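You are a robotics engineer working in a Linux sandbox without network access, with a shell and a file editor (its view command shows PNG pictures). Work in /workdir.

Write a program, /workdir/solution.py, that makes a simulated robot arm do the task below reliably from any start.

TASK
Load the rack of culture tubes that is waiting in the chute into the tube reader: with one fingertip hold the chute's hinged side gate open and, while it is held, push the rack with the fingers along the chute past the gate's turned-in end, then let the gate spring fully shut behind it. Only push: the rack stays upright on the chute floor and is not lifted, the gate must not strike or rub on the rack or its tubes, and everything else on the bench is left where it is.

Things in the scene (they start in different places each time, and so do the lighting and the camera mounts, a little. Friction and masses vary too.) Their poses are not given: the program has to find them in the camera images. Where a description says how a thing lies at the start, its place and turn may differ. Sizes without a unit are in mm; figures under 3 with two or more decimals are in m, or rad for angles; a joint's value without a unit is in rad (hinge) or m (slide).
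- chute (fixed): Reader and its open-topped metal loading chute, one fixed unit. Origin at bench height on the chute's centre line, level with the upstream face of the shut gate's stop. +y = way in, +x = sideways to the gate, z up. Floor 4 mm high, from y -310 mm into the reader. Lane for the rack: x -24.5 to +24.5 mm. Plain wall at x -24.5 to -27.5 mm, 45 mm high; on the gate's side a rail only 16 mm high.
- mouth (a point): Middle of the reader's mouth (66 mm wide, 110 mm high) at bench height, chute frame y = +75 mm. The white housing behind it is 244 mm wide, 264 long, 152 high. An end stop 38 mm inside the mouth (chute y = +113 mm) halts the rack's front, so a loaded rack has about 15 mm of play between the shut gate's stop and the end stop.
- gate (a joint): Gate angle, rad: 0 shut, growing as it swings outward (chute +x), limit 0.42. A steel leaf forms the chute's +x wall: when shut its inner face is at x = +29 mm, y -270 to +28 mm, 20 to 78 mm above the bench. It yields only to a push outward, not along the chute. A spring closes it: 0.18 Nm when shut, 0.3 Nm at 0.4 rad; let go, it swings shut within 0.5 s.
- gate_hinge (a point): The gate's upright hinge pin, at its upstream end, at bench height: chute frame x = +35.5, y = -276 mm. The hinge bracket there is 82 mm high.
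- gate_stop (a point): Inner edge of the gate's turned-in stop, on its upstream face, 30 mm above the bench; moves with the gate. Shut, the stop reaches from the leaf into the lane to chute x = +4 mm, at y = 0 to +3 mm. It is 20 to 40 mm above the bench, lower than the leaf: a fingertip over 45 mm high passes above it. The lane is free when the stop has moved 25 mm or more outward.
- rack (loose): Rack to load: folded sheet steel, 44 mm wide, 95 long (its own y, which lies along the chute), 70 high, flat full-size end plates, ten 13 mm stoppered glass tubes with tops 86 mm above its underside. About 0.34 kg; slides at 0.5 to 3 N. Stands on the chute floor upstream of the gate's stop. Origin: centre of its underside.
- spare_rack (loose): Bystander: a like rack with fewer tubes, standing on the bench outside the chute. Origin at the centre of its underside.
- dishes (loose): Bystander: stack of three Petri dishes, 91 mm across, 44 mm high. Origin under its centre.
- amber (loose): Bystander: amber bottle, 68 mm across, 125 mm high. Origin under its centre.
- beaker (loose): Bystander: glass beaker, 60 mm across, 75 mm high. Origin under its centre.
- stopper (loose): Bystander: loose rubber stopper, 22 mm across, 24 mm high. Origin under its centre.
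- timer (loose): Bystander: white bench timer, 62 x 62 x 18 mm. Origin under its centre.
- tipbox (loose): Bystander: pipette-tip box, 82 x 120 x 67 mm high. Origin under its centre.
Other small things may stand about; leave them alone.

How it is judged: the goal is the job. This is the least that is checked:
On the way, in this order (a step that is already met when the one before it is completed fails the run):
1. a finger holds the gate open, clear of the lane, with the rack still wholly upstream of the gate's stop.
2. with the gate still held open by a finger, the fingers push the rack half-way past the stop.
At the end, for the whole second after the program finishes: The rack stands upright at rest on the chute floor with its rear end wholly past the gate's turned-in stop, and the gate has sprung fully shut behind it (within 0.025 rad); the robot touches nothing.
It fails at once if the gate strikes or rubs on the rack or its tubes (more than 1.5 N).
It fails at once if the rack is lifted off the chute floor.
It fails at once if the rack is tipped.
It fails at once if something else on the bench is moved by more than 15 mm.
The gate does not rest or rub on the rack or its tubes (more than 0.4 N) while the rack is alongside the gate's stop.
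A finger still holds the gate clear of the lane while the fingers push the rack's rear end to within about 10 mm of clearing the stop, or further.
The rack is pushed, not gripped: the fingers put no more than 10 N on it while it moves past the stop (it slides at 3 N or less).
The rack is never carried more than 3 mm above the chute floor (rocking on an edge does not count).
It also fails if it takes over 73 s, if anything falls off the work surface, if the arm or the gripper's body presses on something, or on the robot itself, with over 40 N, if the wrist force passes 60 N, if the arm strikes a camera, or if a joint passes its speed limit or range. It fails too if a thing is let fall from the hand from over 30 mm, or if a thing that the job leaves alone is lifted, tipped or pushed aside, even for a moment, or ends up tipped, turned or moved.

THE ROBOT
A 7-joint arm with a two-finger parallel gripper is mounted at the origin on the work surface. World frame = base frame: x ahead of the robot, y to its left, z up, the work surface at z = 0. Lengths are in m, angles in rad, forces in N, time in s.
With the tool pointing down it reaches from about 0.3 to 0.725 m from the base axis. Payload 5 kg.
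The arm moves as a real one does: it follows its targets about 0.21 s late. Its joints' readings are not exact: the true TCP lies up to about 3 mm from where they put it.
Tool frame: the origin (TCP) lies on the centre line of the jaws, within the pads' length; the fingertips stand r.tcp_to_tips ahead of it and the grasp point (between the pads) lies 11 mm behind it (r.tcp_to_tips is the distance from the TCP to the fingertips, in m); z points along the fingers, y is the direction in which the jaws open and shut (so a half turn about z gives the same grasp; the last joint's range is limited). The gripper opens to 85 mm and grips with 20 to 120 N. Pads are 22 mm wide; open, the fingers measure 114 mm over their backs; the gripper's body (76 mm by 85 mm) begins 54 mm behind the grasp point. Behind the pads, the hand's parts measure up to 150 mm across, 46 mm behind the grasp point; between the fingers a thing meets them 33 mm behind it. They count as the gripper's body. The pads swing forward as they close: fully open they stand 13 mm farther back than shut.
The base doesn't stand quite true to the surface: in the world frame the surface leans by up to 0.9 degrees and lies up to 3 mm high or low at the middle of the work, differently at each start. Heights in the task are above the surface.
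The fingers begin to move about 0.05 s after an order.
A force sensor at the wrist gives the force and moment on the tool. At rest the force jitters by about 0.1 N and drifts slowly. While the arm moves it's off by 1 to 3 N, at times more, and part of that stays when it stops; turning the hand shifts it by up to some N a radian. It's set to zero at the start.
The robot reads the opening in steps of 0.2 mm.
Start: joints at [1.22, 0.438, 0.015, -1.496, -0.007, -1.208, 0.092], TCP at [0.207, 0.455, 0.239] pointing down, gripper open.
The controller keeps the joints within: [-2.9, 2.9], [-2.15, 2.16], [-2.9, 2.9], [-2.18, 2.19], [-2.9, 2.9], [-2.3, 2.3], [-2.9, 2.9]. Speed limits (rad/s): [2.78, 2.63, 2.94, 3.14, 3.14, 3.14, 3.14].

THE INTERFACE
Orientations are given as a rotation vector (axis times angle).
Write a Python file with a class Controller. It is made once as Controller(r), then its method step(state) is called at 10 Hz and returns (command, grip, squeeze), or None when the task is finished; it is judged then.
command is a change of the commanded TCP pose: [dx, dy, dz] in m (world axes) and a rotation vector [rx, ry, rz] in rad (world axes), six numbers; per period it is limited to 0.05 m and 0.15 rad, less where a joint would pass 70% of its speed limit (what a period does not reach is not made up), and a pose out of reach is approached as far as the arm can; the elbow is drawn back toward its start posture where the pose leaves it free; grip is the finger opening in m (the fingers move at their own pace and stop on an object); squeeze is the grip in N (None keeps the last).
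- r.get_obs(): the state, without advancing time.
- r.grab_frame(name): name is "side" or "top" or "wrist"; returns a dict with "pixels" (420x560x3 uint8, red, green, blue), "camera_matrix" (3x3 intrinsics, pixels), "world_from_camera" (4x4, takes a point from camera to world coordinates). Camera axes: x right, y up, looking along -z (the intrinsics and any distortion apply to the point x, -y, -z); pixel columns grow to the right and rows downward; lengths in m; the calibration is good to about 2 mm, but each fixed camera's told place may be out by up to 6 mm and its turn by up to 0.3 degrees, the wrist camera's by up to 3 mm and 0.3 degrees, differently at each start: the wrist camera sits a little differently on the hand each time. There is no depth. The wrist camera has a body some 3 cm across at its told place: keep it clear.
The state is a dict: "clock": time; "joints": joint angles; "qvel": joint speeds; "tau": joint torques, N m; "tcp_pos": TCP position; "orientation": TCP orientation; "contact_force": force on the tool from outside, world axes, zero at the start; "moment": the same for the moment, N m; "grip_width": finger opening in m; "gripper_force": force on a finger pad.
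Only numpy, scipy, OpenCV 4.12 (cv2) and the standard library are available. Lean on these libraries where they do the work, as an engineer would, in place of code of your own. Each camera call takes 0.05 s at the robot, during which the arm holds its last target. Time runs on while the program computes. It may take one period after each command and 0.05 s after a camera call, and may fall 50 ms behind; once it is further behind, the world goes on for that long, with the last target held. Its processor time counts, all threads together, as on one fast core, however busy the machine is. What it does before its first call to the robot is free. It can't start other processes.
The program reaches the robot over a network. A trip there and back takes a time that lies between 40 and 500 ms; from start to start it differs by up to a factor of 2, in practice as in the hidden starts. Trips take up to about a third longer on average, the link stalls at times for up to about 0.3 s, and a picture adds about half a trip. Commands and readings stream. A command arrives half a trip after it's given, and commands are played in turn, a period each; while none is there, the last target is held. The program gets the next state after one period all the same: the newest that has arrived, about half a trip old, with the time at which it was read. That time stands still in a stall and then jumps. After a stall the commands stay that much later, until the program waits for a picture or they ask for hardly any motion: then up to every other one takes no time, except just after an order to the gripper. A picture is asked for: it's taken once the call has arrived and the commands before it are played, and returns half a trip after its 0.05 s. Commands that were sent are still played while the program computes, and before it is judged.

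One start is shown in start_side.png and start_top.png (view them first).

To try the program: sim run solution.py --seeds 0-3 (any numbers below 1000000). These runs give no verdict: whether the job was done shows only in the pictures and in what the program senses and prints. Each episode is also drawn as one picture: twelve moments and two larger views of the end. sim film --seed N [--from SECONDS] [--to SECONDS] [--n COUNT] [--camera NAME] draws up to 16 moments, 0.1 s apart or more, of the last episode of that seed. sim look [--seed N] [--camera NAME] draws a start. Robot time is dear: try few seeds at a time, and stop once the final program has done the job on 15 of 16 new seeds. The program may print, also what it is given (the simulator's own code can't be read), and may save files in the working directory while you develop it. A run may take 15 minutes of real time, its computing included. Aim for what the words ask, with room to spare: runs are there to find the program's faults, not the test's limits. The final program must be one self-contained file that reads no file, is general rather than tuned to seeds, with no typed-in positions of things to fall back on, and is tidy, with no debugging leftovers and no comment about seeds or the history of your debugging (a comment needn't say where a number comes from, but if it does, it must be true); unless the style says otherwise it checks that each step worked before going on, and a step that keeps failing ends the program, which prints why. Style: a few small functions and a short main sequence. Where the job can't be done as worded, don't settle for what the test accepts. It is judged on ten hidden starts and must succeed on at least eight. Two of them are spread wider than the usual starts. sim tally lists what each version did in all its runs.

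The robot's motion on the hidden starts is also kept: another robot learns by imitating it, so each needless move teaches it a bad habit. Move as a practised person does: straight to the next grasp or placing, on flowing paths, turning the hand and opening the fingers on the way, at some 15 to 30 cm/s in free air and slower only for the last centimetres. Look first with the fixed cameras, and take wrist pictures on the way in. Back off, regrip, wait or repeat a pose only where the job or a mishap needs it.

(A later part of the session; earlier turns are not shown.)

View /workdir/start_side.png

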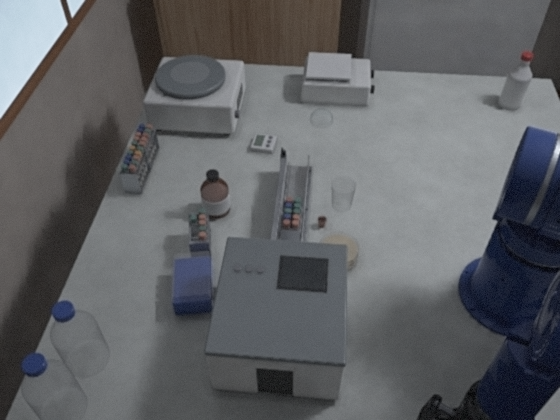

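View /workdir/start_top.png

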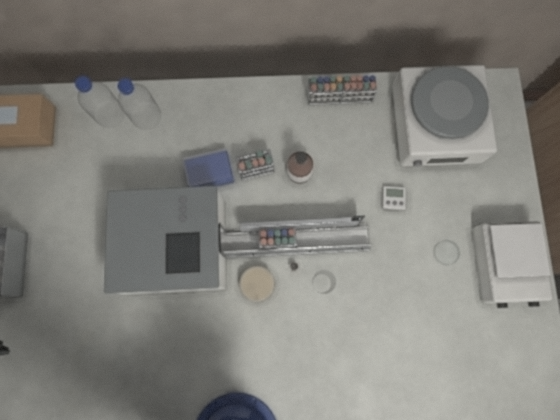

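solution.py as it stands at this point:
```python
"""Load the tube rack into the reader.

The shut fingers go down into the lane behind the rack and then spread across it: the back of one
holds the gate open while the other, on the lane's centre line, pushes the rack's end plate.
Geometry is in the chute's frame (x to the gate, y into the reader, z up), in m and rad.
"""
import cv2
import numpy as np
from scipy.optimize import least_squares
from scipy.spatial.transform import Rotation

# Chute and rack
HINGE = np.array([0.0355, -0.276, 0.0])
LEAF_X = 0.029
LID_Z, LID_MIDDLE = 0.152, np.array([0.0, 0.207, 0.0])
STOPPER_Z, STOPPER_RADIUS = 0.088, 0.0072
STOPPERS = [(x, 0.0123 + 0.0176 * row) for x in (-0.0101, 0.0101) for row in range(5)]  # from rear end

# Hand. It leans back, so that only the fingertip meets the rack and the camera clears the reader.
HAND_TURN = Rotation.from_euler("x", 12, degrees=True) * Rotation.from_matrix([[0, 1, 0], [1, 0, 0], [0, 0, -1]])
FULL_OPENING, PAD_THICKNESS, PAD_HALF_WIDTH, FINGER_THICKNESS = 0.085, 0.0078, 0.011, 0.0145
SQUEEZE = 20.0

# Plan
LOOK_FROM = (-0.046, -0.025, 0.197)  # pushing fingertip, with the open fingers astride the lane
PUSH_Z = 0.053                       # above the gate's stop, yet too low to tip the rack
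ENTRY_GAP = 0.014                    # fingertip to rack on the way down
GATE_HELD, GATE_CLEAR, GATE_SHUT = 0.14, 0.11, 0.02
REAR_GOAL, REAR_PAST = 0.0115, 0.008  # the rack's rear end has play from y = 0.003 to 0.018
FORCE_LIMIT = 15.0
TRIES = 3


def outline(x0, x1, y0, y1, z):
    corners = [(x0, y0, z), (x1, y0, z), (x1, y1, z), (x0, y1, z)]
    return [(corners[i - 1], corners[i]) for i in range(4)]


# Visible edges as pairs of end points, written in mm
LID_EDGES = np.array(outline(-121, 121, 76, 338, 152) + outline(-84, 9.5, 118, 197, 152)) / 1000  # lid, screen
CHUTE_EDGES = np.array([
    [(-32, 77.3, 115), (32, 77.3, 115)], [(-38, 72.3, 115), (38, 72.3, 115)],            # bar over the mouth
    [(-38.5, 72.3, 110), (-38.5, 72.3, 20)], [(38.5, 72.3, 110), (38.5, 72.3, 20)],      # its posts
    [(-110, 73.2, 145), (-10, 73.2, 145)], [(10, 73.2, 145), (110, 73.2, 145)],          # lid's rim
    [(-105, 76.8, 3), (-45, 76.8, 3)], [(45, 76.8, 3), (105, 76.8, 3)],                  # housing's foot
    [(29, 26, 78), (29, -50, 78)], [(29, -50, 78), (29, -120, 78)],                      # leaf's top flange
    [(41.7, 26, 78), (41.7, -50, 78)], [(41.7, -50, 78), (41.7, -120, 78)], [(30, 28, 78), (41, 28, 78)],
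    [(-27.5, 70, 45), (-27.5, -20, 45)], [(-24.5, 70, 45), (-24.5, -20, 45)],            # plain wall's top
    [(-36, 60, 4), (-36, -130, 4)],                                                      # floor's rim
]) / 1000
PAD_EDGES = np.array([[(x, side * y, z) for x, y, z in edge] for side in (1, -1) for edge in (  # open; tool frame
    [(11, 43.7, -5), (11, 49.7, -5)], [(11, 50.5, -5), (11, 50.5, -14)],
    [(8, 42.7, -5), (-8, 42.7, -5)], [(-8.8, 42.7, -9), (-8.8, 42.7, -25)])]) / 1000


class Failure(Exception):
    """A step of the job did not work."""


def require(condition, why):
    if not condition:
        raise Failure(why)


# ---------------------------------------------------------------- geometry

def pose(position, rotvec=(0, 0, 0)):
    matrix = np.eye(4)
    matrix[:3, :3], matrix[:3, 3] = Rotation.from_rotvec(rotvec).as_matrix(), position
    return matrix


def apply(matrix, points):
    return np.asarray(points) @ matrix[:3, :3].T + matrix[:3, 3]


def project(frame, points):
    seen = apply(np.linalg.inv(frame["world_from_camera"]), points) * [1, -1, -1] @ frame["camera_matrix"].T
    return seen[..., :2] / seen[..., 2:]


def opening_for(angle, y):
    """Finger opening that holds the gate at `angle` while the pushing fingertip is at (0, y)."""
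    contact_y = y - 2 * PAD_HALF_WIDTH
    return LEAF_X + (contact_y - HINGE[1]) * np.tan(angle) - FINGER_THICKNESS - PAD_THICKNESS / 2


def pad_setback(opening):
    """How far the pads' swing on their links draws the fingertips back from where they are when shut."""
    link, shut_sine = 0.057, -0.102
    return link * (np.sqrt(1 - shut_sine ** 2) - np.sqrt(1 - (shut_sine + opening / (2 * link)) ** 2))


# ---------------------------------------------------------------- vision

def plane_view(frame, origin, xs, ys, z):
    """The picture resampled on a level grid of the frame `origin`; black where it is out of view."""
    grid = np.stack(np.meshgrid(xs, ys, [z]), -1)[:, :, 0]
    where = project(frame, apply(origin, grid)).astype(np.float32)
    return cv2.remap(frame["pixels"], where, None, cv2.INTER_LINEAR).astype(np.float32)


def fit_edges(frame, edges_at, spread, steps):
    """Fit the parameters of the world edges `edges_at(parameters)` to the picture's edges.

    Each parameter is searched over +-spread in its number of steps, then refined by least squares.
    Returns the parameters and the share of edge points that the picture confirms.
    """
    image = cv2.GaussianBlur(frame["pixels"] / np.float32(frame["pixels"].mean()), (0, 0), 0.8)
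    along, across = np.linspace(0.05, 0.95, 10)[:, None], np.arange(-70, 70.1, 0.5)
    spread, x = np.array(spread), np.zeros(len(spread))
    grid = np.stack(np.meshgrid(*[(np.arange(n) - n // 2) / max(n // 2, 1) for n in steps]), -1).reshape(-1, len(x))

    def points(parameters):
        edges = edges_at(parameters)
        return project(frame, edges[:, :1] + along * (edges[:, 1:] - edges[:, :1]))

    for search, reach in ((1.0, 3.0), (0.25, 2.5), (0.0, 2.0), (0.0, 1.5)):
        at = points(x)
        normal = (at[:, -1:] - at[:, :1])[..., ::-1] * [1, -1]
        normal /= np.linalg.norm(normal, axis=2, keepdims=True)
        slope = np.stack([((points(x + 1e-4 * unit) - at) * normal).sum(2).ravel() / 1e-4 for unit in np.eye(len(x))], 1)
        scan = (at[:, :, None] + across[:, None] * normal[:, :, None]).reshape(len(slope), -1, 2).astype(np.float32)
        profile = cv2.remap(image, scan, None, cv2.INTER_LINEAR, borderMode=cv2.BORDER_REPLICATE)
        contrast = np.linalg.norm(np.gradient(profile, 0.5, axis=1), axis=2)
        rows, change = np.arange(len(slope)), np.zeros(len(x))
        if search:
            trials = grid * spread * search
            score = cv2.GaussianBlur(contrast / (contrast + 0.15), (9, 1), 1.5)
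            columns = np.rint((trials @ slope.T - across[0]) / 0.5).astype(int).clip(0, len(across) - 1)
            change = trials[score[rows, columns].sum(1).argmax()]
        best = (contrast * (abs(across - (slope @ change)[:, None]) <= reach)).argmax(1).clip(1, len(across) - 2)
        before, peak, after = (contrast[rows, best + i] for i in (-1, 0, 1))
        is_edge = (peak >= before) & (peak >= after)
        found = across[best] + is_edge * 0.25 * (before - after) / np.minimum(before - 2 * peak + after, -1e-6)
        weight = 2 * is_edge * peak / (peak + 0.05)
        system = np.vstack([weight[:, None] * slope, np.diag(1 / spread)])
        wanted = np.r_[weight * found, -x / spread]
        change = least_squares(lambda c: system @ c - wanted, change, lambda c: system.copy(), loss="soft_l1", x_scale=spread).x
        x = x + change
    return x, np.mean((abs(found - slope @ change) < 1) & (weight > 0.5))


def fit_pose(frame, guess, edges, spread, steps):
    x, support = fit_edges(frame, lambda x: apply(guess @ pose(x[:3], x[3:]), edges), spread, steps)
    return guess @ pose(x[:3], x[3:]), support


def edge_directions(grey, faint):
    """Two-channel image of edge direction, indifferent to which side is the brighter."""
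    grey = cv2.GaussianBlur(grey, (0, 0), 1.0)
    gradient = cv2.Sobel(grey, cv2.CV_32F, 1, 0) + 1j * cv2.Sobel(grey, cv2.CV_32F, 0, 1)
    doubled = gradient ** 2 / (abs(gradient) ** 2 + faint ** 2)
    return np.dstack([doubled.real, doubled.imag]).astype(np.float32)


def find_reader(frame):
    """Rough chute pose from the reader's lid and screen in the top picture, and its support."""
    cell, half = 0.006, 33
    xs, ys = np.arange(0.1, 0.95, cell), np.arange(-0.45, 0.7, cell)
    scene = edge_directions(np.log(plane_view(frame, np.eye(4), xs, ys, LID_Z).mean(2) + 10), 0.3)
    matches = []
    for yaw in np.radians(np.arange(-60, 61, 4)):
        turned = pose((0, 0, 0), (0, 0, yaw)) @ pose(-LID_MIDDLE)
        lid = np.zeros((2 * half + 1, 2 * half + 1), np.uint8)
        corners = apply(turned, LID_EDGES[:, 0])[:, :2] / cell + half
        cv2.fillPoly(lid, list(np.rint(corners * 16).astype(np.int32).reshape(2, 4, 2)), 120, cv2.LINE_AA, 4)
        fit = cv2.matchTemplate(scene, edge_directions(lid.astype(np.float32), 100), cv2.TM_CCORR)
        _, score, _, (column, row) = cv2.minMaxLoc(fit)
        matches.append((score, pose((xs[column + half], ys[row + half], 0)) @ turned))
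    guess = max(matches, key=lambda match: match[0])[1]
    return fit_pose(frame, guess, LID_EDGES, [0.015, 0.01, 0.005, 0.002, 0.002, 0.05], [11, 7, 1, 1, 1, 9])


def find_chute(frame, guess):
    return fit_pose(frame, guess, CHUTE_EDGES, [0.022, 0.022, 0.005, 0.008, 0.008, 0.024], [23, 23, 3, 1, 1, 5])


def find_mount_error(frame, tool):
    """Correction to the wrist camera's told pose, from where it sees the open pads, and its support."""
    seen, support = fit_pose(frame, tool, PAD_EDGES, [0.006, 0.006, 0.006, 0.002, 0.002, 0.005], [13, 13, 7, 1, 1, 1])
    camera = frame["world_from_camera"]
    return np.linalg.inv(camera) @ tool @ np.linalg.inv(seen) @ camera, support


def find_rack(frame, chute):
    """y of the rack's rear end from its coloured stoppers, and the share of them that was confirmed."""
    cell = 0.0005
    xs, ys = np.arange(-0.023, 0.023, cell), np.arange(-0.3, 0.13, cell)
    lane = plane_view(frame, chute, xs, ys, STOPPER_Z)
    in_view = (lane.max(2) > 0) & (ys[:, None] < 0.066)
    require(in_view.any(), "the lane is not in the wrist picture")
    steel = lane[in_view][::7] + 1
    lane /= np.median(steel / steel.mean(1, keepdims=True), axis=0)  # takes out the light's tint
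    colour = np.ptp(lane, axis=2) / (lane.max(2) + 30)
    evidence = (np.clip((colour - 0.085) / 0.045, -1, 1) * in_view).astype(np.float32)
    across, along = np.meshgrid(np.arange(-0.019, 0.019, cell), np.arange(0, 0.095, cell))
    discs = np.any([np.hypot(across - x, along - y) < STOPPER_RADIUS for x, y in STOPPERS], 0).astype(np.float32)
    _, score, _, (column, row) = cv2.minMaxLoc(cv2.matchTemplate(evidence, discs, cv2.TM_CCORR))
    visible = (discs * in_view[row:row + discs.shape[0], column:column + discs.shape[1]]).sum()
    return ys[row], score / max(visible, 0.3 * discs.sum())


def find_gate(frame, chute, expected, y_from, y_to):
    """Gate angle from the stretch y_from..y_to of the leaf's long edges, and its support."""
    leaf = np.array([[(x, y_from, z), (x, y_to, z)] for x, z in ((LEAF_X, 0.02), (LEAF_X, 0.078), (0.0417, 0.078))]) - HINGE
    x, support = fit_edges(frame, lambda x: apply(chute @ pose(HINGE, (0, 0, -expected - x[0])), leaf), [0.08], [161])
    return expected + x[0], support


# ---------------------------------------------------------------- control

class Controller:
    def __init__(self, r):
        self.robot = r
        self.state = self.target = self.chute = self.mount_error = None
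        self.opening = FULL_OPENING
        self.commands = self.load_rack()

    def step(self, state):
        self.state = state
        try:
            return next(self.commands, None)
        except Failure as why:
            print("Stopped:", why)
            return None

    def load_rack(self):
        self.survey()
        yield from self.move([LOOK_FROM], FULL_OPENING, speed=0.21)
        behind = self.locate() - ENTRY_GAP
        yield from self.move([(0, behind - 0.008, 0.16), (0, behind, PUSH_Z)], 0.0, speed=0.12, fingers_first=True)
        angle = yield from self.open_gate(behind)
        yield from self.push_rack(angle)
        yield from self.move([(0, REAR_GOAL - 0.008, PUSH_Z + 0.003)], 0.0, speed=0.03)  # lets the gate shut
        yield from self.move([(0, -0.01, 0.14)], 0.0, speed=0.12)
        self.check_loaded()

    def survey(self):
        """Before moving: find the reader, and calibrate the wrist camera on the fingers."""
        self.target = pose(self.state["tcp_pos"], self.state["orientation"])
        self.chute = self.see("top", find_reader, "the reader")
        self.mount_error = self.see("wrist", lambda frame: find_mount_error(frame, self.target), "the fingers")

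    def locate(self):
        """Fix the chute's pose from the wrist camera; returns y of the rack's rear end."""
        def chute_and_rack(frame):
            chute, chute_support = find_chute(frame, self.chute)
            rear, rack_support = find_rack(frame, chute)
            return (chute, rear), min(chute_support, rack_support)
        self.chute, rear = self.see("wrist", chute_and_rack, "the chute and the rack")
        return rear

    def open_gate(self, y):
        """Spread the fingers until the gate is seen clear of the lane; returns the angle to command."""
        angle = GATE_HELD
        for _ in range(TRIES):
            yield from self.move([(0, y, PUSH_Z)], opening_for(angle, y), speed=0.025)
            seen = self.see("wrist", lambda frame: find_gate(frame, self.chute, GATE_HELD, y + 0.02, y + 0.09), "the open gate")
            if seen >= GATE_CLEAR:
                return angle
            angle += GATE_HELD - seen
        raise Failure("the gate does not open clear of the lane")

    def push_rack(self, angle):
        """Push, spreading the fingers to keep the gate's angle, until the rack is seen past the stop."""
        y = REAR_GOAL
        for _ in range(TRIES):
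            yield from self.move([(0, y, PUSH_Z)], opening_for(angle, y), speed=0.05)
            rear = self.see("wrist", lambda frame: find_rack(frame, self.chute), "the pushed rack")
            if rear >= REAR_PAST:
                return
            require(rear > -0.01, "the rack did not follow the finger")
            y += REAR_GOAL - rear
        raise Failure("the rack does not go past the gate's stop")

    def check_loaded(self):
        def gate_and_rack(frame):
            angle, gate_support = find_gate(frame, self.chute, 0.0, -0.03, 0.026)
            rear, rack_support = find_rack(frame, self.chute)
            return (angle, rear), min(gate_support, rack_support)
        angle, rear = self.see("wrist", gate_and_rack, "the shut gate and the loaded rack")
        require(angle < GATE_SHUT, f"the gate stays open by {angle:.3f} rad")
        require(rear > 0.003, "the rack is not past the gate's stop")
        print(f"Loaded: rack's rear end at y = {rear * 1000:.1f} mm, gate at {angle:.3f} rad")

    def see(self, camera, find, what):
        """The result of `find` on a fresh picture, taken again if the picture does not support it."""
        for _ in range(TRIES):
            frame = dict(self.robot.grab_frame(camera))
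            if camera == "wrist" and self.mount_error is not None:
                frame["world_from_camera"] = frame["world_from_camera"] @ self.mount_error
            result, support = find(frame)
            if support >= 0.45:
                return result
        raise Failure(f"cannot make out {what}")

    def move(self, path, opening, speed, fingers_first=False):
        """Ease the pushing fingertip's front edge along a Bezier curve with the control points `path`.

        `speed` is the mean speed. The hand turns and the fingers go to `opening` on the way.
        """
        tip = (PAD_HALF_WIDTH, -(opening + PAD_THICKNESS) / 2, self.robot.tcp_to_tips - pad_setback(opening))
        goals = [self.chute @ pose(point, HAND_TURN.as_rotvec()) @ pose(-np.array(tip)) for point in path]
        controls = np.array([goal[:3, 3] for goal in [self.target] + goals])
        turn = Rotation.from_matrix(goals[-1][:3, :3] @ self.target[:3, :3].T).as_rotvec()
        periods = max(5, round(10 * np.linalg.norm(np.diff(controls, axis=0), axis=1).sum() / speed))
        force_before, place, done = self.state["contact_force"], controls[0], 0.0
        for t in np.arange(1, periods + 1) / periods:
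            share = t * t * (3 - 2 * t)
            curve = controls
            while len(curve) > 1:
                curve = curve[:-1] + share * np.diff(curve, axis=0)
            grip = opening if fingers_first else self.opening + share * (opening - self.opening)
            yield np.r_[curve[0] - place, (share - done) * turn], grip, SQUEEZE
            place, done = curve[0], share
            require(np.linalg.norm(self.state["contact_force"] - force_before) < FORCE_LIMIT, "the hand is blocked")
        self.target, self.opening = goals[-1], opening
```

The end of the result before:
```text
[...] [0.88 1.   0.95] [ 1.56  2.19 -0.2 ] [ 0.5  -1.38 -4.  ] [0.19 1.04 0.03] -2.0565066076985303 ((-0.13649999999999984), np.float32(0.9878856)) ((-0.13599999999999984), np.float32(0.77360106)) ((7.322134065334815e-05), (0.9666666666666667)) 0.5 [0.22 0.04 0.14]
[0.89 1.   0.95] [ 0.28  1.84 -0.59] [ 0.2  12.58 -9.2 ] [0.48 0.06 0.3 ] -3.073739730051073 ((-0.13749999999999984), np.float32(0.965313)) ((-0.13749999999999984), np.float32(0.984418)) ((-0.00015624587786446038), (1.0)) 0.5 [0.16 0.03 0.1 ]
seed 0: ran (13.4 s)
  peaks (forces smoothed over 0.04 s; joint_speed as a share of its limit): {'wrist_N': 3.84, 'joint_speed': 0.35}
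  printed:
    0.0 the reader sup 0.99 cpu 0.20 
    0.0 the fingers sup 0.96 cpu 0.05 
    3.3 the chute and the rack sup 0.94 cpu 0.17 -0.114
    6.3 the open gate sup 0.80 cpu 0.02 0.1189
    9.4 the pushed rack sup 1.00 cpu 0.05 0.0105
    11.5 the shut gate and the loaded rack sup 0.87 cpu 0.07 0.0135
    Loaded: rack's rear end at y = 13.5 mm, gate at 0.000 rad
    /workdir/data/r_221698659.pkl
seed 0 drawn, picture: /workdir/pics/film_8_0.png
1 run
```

```bash
cd /workdir; cat > dev/an.py <<'E'
import sys;sys.path.insert(0,'.')
from solution import *;import pickle,glob
np.set_printoptions(precision=1,suppress=True,linewidth=200)
def dots(f,e,k=1.5):
    im=cv2.resize(f['pixels'][:,:,::-1],None,fx=k,fy=k,interpolation=cv2.INTER_CUBIC)
    for a,b in project(f,e):
        for t in np.linspace(0,1,10):
            cv2.circle(im,tuple(np.round(((a+t*(b-a)+.5)*k-.5)*16).astype(int)),16,(0,0,255),-1,cv2.LINE_AA,4)
    return im
n=sorted(glob.glob('data/r_*'))[int(sys.argv[1])];d=pickle.load(open(n,'rb'));C=d['chute'];Ci=np.linalg.inv(C)
if len(sys.argv)>2:
  for mv,st,c in d['log']:
    if mv<2:continue
    w=st['grip_width'];T=Ci@pose(st['tcp_pos'],st['orientation'])
    print(mv,'%.2f'%st['clock'],apply(T,(.011,-(w+.0078)/2,.008-pad_setback(w)))*1e3,'w %.1f'%(w*1e3),'cmd %.1f'%(c[1]*1e3 if c else 0),Ci[:3,:3]@st['contact_force'],round(st['gripper_force'],1))
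ims=[dots(s[1],apply(C,CHUTE_EDGES)) for s in d['seen'][2:6]]
cv2.imwrite('pics/a.png',np.vstack([np.hstack(ims[:2]),np.hstack(ims[2:4])]))
E
python3 dev/an.py -1 v
```

View /workdir/pics/a.png

View /workdir/pics/film_8_0.png

```text
2 3.33 [-79.4  11.6 206.8] w 85.0 cmd 0.0 [ 0.2 -0.4 -0.3] 0.0
2 3.92 [-43.  -25.4 201. ] w 85.0 cmd 0.0 [-0.5  0.2  0. ] 0.0
2 4.08 [-42.6 -25.9 200.8] w 85.0 cmd 0.0 [-0.4  0.1  0.2] 0.0
2 4.17 [-40.6 -25.9 199.5] w 81.5 cmd 0.0 [-0.5  0.1  0. ] 0.0
2 4.24 [-35.5 -25.7 196. ] w 71.6 cmd 0.0 [-0.3  0.1  0.3] 0.0
2 4.36 [-26.5 -26.7 191.7] w 54.9 cmd 0.0 [-0.5  0.2 -0.3] 0.0
2 4.47 [-16.7 -30.  188.6] w 37.0 cmd 0.0 [-0.2  0.6 -0. ] 0.0
2 4.55 [-10.2 -33.8 187.1] w 25.1 cmd 0.0 [-0.1  0.8 -0. ] 0.0
2 4.66 [ -2.8 -42.3 184. ] w 8.1 cmd 0.0 [0.1 0.1 0.2] 0.0
2 4.75 [ -0.2 -51.7 180. ] w 0.0 cmd 0.0 [-0.5 -0.3  0.5] 0.0
2 4.87 [  0.2 -65.2 173.3] w 0.0 cmd 0.0 [-0.2 -0.2  0.4] 0.0
2 4.92 [  0.4 -72.  169.5] w 0.0 cmd 0.0 [-0.2  0.3  0.5] 0.0
2 5.08 [  0.5 -89.  157.4] w 0.0 cmd 0.0 [-0.3 -0.5 -0.2] 0.0
2 5.17 [  0.5 -98.4 148.5] w 0.0 cmd 0.0 [-0.5 -1.  -0.2] 0.0
2 5.28 [   0.4 -108.   136.7] w 0.0 cmd 0.0 [-0.3 -0.5  0.1] 0.0
2 5.37 [   0.3 -114.7  125.9] w 0.0 cmd 0.0 [-0.5 -0.1  0.5] 0.0
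2 5.46 [   0.2 -120.   114.5] w 0.0 cmd 0.0 [-0.7 -0.2  0.4] 0.0
2 5.57 [   0.1 -124.4  100.9] w 0.0 cmd 0.0 [-0.6 -0.7  0.5] 0.0
3 5.67 [   0.  -126.3   88.8] w 0.0 cmd 2.1 [0.3 0.2 0.6] 0.0
3 5.73 [   0.  -127.1   81.3] w 0.0 cmd 7.4 [ 0.1 -0.2  0.7] 0.0
3 5.87 [  -0.2 -127.6   68.2] w 0.0 cmd 14.2 [-0.  -0.3  0.1] 0.0
3 5.97 [  -0.3 -127.5   60.9] w 0.0 cmd 21.0 [0.1 0.  0.5] 0.0
3 6.07 [  -1.2 -127.1   56.5] w 2.1 cmd 26.3 [-0.4  0.3  0.1] 0.0
3 6.17 [  -3.  -126.5   54.6] w 7.3 cmd 28.4 [-0.3  0.   0.4] 0.0
4 6.28 [  -6.6 -126.    53.4] w 14.0 cmd 28.4 [-0.5  0.1  0.3] 0.0
4 6.78 [  -0.2 -127.7   53.2] w 28.4 cmd 28.6 [-2.3  1.  -1.3] 0.9
4 6.88 [  -0.1 -127.7   53.4] w 28.4 cmd 29.0 [-2.2  1.1 -1.4] 0.9
4 6.96 [   0.  -127.8   53.5] w 28.4 cmd 29.4 [-2.3  0.9 -1.5] 0.9
4 7.09 [   0.1 -127.7   53.6] w 28.5 cmd 30.0 [-2.6 -0.1 -1.5] 0.8
4 7.21 [   0.1 -127.2   53.5] w 28.9 cmd 30.7 [-2.3 -1.3  0.4] 0.9
4 7.30 [   0.3 -126.2   53.5] w 29.0 cmd 31.4 [-2.2 -1.5  0.4] 0.9
4 7.40 [   0.3 -125.3   53.4] w 29.4 cmd 32.3 [-2.3 -1.4  0.7] 0.9
4 7.50 [   0.2 -124.1   53.4] w 30.0 cmd 33.1 [-2.  -1.5  0.5] 0.8
4 7.60 [  -1.  -120.3   52.8] w 30.7 cmd 34.1 [-1.9 -1.2  0.5] 0.7
4 7.71 [  -1.8 -114.5   51.4] w 31.4 cmd 35.1 [-2.4 -3.6  2.5] 1.8
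4 7.81 [  -1.9 -108.6   51.4] w 32.2 cmd 36.1 [-1.9 -1.7 -0.9] 1.1
4 7.89 [  -1.5 -103.8   52.3] w 33.2 cmd 37.1 [-1.9 -1.5 -0.4] 1.1
4 7.98 [ -0.9 -98.4  53.1] w 34.0 cmd 38.2 [-2.4 -2.1 -0.5] 1.0
4 8.10 [ -0.6 -91.   53.5] w 35.0 cmd 39.2 [-2.  -1.5 -0.1] 0.9
4 8.19 [ -0.7 -84.8  53.5] w 36.1 cmd 40.3 [-1.9 -1.5  0.3] 1.0
4 8.28 [ -0.9 -78.6  53.5] w 37.1 cmd 41.3 [-1.5 -1.6  0.2] 1.0
4 8.37 [ -0.9 -73.   53.5] w 38.1 cmd 42.3 [-2.2 -2.4 -0.1] 1.0
4 8.48 [ -0.9 -65.   53.5] w 39.3 cmd 43.2 [-1.6 -2.  -0. ] 0.9
4 8.59 [ -0.8 -57.1  53.5] w 40.3 cmd 44.1 [-1.4 -1.7 -0.6] 0.8
4 8.70 [ -0.7 -49.   53.5] w 41.2 cmd 44.9 [-1.8 -1.8  0.1] 0.9
4 8.80 [ -0.8 -41.7  53.5] w 42.2 cmd 45.7 [-1.3 -1.3 -0.2] 0.9
4 8.91 [ -1.1 -34.   53.5] w 43.2 cmd 46.4 [-1.3 -1.7  0.1] 0.8
4 9.00 [ -1.5 -27.7  53.5] w 44.1 cmd 46.9 [-1.5 -1.9  0.3] 0.9
4 9.08 [ -2.  -22.3  53.5] w 44.9 cmd 47.4 [-1.7 -1.7 -0.1] 0.7
4 9.20 [ -2.6 -15.2  53.5] w 45.7 cmd 47.7 [-1.2 -1.8 -0.2] 0.8
4 9.31 [-2.7 -9.1 53.7] w 46.4 cmd 47.9 [-1.6 -1.7 -0.8] 0.8
4 9.40 [-1.2 -4.2 54.4] w 46.9 cmd 48.0 [-1.8 -1.5 -0.3] 0.7
5 9.45 [-0.6 -1.8 54.8] w 47.2 cmd 46.4 [-1.5 -1.3 -0.4] 0.7
5 9.97 [ 0.4 11.3 53.9] w 48.0 cmd 42.0 [-1.3 -1.4  2.1] 0.9
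5 10.08 [ 0.3 11.6 53.6] w 48.0 cmd 35.6 [-1.1 -1.2  2.3] 0.9
5 10.24 [ 0.3 11.6 53.6] w 48.0 cmd 28.0 [-1.2 -1.5  2.4] 0.9
5 10.32 [ 1.1 11.7 53.4] w 46.4 cmd 20.0 [-1.6 -0.7  1.3] 0.7
5 10.43 [ 3.2 11.9 52.7] w 42.1 cmd 12.4 [-2.2 -0.7  1.6] 0.9
5 10.53 [ 7.  12.  51.8] w 35.8 cmd 6.1 [-0.9 -0.3  1.8] 0.7
5 10.64 [ 5.7 11.2 49.1] w 28.0 cmd 1.6 [-0.5 -0.2  0.5] 0.4
5 10.74 [ 4.6 10.5 49.3] w 20.1 cmd 0.0 [-0.9 -0.4 -0.5] 0.4
6 10.84 [ 5.1 11.  51.9] w 12.5 cmd 0.0 [-1.  -0.2 -0.4] 0.2
6 10.92 [ 6.1 10.9 53.8] w 6.3 cmd 0.0 [-0.8  0.4 -0.4] 0.3
6 11.04 [ 4.6  9.4 55.6] w 1.6 cmd 0.0 [-0.2 -0.1  0.4] 0.0
6 11.13 [ 2.9  8.4 56.1] w 0.0 cmd 0.0 [-0.6 -0.   0.2] 0.0
6 11.22 [ 1.3  6.4 56.5] w 0.0 cmd 0.0 [-0.6  0.1  0. ] 0.0
6 11.30 [ 1.7  4.7 58. ] w 0.0 cmd 0.0 [-0.9 -0.3 -0.1] 0.0
6 11.44 [-1.7  2.4 66.9] w 0.0 cmd 0.0 [-0.6 -0.5 -1.2] 0.0
6 11.49 [-3.4  1.6 72.7] w 0.0 cmd 0.0 [-1.1  0.3 -1.5] 0.0
```

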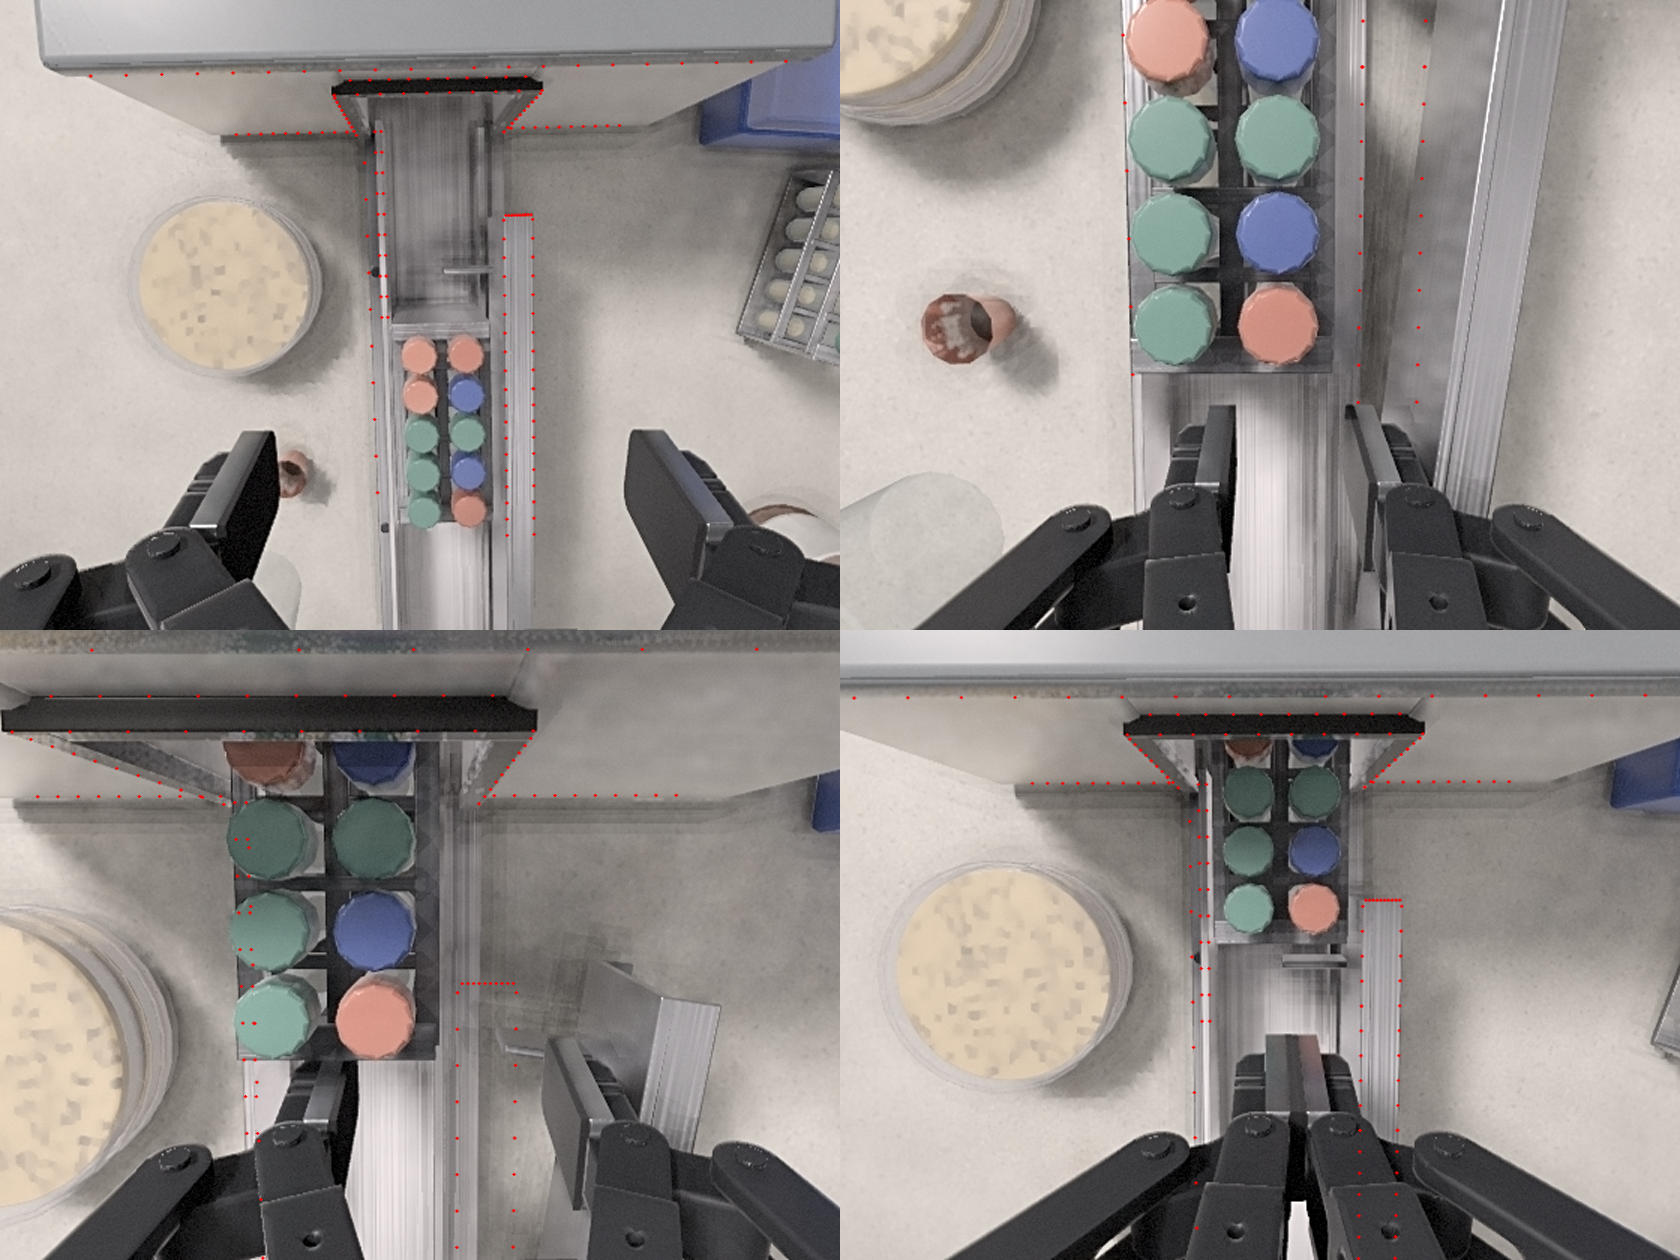

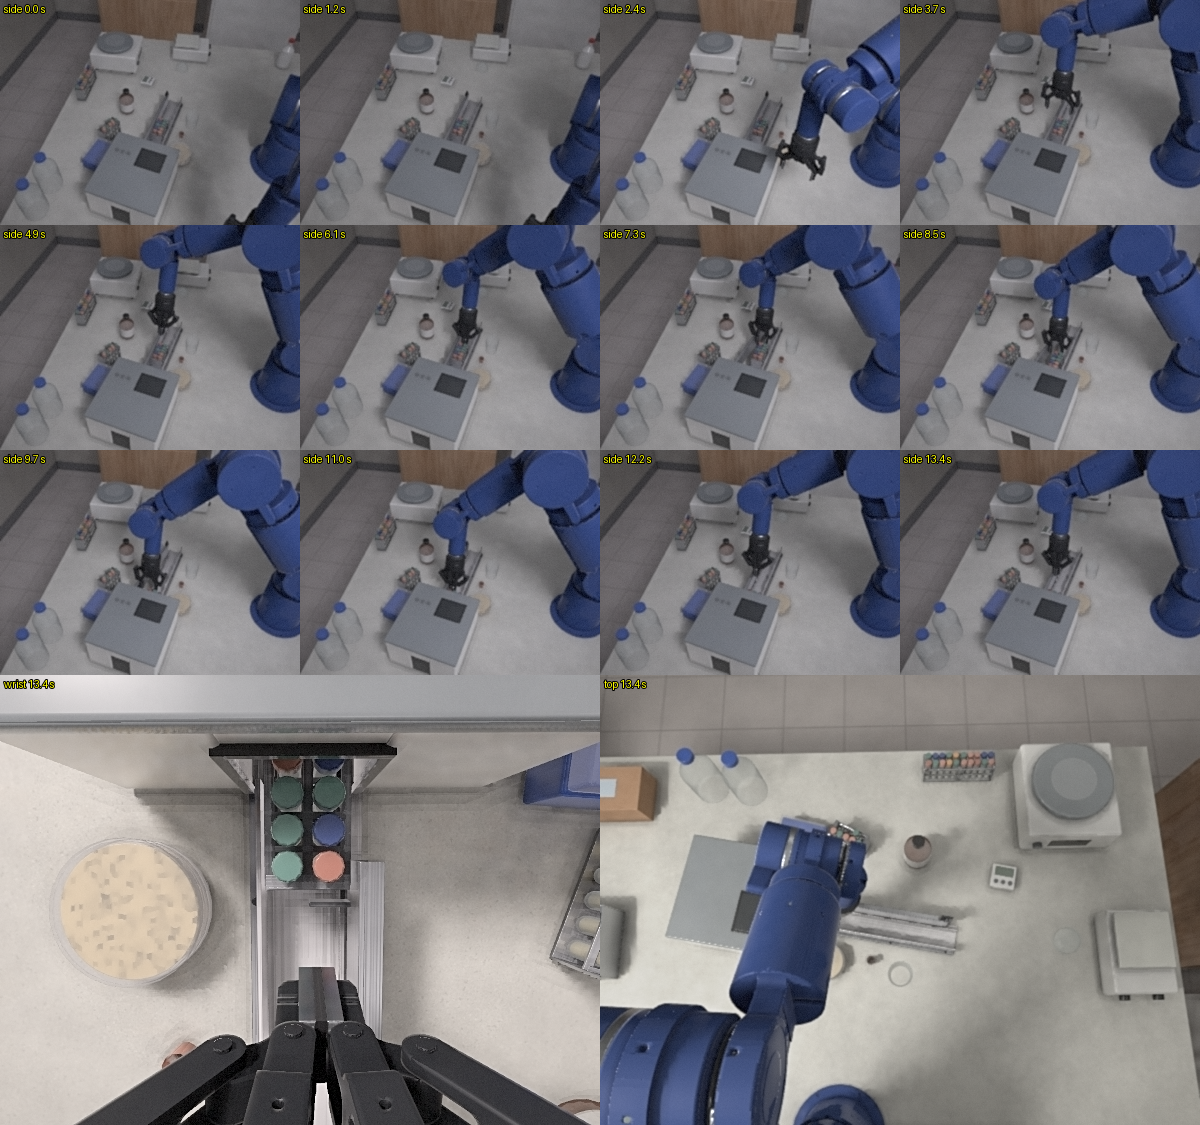

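```bash
cd /workdir; python3 - <<'E'
s=open('solution.py').read()
s=s.replace('''        for t in np.arange(1, periods + 1) / periods:
            share = t * t * (3 - 2 * t)
            curve = controls
''','''        delay = 0 if fingers_first or opening == self.opening else ARM_LAG
        for period in range(1, periods + delay + 1):
            share, curve = ease(period / periods), controls
''').replace("self.opening + share * (opening - self.opening)","self.opening + ease((period - delay) / periods) * (opening - self.opening)")
s=s.replace("SQUEEZE = 20.0\n","SQUEEZE = 20.0\nARM_LAG = 2  # periods by which the arm answers later than the fingers\n")
s=s.replace('''def opening_for(''','''def ease(t):
    t = np.clip(t, 0, 1)
    return t * t * (3 - 2 * t)


def opening_for(''')
s=s.replace("REAR_GOAL - 0.008, PUSH_Z + 0.003)], 0.0, speed=0.03)","REAR_GOAL - ENTRY_GAP, PUSH_Z + 0.009)], 0.0, speed=0.035)")
open('solution.py','w').write(s)
E
cat > dev/sum.py <<'E'
import sys;sys.path.insert(0,'.')
from solution import *;import pickle,glob
np.set_printoptions(precision=1,suppress=True,linewidth=220)
ims=[]
for n in sorted(glob.glob('data/r_*'))[-int(sys.argv[1]):]:
    d=pickle.load(open(n,'rb'));C=d['chute'];Ci=np.linalg.inv(C);P=[];F=[];M=[]
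    for mv,st,c in d['log']:
        w=st['grip_width'];T=Ci@pose(st['tcp_pos'],st['orientation'])
        P.append(apply(T,(.011,-(w+.0078)/2,.008-pad_setback(w)))*1e3);F.append(Ci[:3,:3]@st['contact_force']);M.append(mv)
    P,F,M=map(np.array,(P,F,M));k=M>=4
    S={s[0]:s for s in d['seen']}
    if 'the pushed rack' not in S: print(n,'incomplete');continue
    g=find_gate(S['the pushed rack'][1],C,.14,.008,.027)
    fin=d['seen'][-1]
    C2,s2=fit_pose(fin[1],C,CHUTE_EDGES[[0,1,2,3,4,5,6,7,12]],[.004,.004,.003,.002,.002,.005],[5,5,3,1,1,1])
    print(n[7:-4],'rear0 %.0f'%(S['the chute and the rack'][2][1]*1e3),'gate %.3f %.3f'%(S['the open gate'][2],g[0]),'rear %.1f %.1f tipmax %.1f'%(S['the pushed rack'][2]*1e3,fin[2][1]*1e3,P[k,1].max()),'zmin %.1f'%P[k,2].min(),'Fy med %.1f max %.1f Fz'%(-np.median(F[M==4,1]),-F[k,1].min()),np.array([F[k,2].min(),F[k,2].max()]),'eul',Rotation.from_matrix(C[:3,:3]).as_euler('zyx',True),'z %.1f'%(C[2,3]*1e3),'mnt',d['mount'][:3,3]*1e3,'refit',(Ci@C2)[:3,3]*1e3,'sup',[round(float(s[3]),2) for s in d['seen']])
    ims.append(np.hstack([cv2.resize(s[1]['pixels'][:,:,::-1],None,fx=.7,fy=.7,interpolation=cv2.INTER_AREA) for s in (d['seen'][2],S['the open gate'],S['the pushed rack'],fin)]))
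cv2.imwrite('pics/a.png',np.vstack(ims[:6]))
if len(ims)>6: cv2.imwrite('pics/b.png',np.vstack(ims[6:12]))
E
cat solution.py dev/wrap_tail.py > dev/try.py; sim run dev/try.py --seeds 4-9 | grep -E "seed .*ran|peaks|Loaded|Stopped|fail|Error"; python3 dev/sum.py 6
```

View /workdir/pics/a.png

```text
seed 4: ran (14.99 s)
  peaks (forces smoothed over 0.04 s; joint_speed as a share of its limit): {'wrist_N': 4.24, 'joint_speed': 0.37}
    Loaded: rack's rear end at y = 13.5 mm, gate at -0.001 rad
seed 5: ran (14.89 s)
  peaks (forces smoothed over 0.04 s; joint_speed as a share of its limit): {'wrist_N': 3.97, 'joint_speed': 0.37}
    Loaded: rack's rear end at y = 14.0 mm, gate at -0.001 rad
seed 6: ran (14.42 s)
  peaks (forces smoothed over 0.04 s; joint_speed as a share of its limit): {'wrist_N': 3.55, 'joint_speed': 0.39}
    Loaded: rack's rear end at y = 14.0 mm, gate at -0.001 rad
seed 7: ran (13.45 s)
  peaks (forces smoothed over 0.04 s; joint_speed as a share of its limit): {'wrist_N': 3.36, 'joint_speed': 0.41}
    Loaded: rack's rear end at y = 13.5 mm, gate at -0.000 rad
seed 8: ran (13.92 s)
  peaks (forces smoothed over 0.04 s; joint_speed as a share of its limit): {'wrist_N': 3.74, 'joint_speed': 0.4}
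    Loaded: rack's rear end at y = 14.0 mm, gate at -0.002 rad
seed 9: ran (14.14 s)
  peaks (forces smoothed over 0.04 s; joint_speed as a share of its limit): {'wrist_N': 3.05, 'joint_speed': 0.42}
    Loaded: rack's rear end at y = 15.0 mm, gate at -0.001 rad
221829518 rear0 -116 gate 0.141 0.144 rear 12.5 13.5 tipmax 12.5 zmin 52.4 Fy med 1.1 max 4.1 Fz [-1.3  0.7] eul [-6.1 -0.   0.7] z -1.0 mnt [ 0.5  1.2 -0.9] refit [-0.5  0.1 -0.4] sup [0.89, 0.99, 0.96, 0.9, 0.99, 0.9]
221832462 rear0 -127 gate 0.135 0.142 rear 12.5 14.0 tipmax 12.3 zmin 51.8 Fy med 1.4 max 3.1 Fz [-1.1  1.9] eul [-2.9  0.6  0.6] z -0.5 mnt [-1.2  1.6 -2.1] refit [-0.1  0.1  1.4] sup [0.89, 1.0, 0.93, 0.67, 0.99, 0.87]
221833135 rear0 -139 gate 0.130 0.141 rear 12.5 13.5 tipmax 12.0 zmin 51.8 Fy med 1.5 max 4.5 Fz [-2.2  1.3] eul [-9.6  0.4  0.5] z 0.2 mnt [-0.4 -0.2  2. ] refit [-0.3 -0.2  0.8] sup [0.74, 1.0, 0.89, 0.87, 0.99, 0.77]
221834759 rear0 -138 gate 0.138 0.142 rear 12.5 14.0 tipmax 12.2 zmin 52.4 Fy med 1.7 max 3.4 Fz [-1.8  0.9] eul [-4.8  0.3  1.1] z -1.9 mnt [-1.5 -1.5  0.6] refit [-0.3 -0.1  0.2] sup [0.89, 0.93, 0.94, 0.73, 0.98, 0.87]
221894437 rear0 -137 gate 0.134 0.136 rear 13.5 14.0 tipmax 12.0 zmin 51.4 Fy med 1.5 max 2.3 Fz [-2.2  1. ] eul [6.6 0.1 0.5] z -2.8 mnt [ 0.3  1.8 -0.6] refit [-0.5 -0.  -0.4] sup [0.89, 1.0, 0.96, 0.6, 0.98, 0.93]
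221897674 rear0 -114 gate 0.138 0.143 rear 12.0 15.0 tipmax 13.4 zmin 51.4 Fy med 1.4 max 2.3 Fz [-1.5  1.8] eul [ 6.4  0.8 -0. ] z -4.0 mnt [-1.7  1.2 -0.7] refit [-0.5 -0.1 -0.3] sup [0.9, 0.99, 0.94, 0.87, 1.0, 0.87]
```

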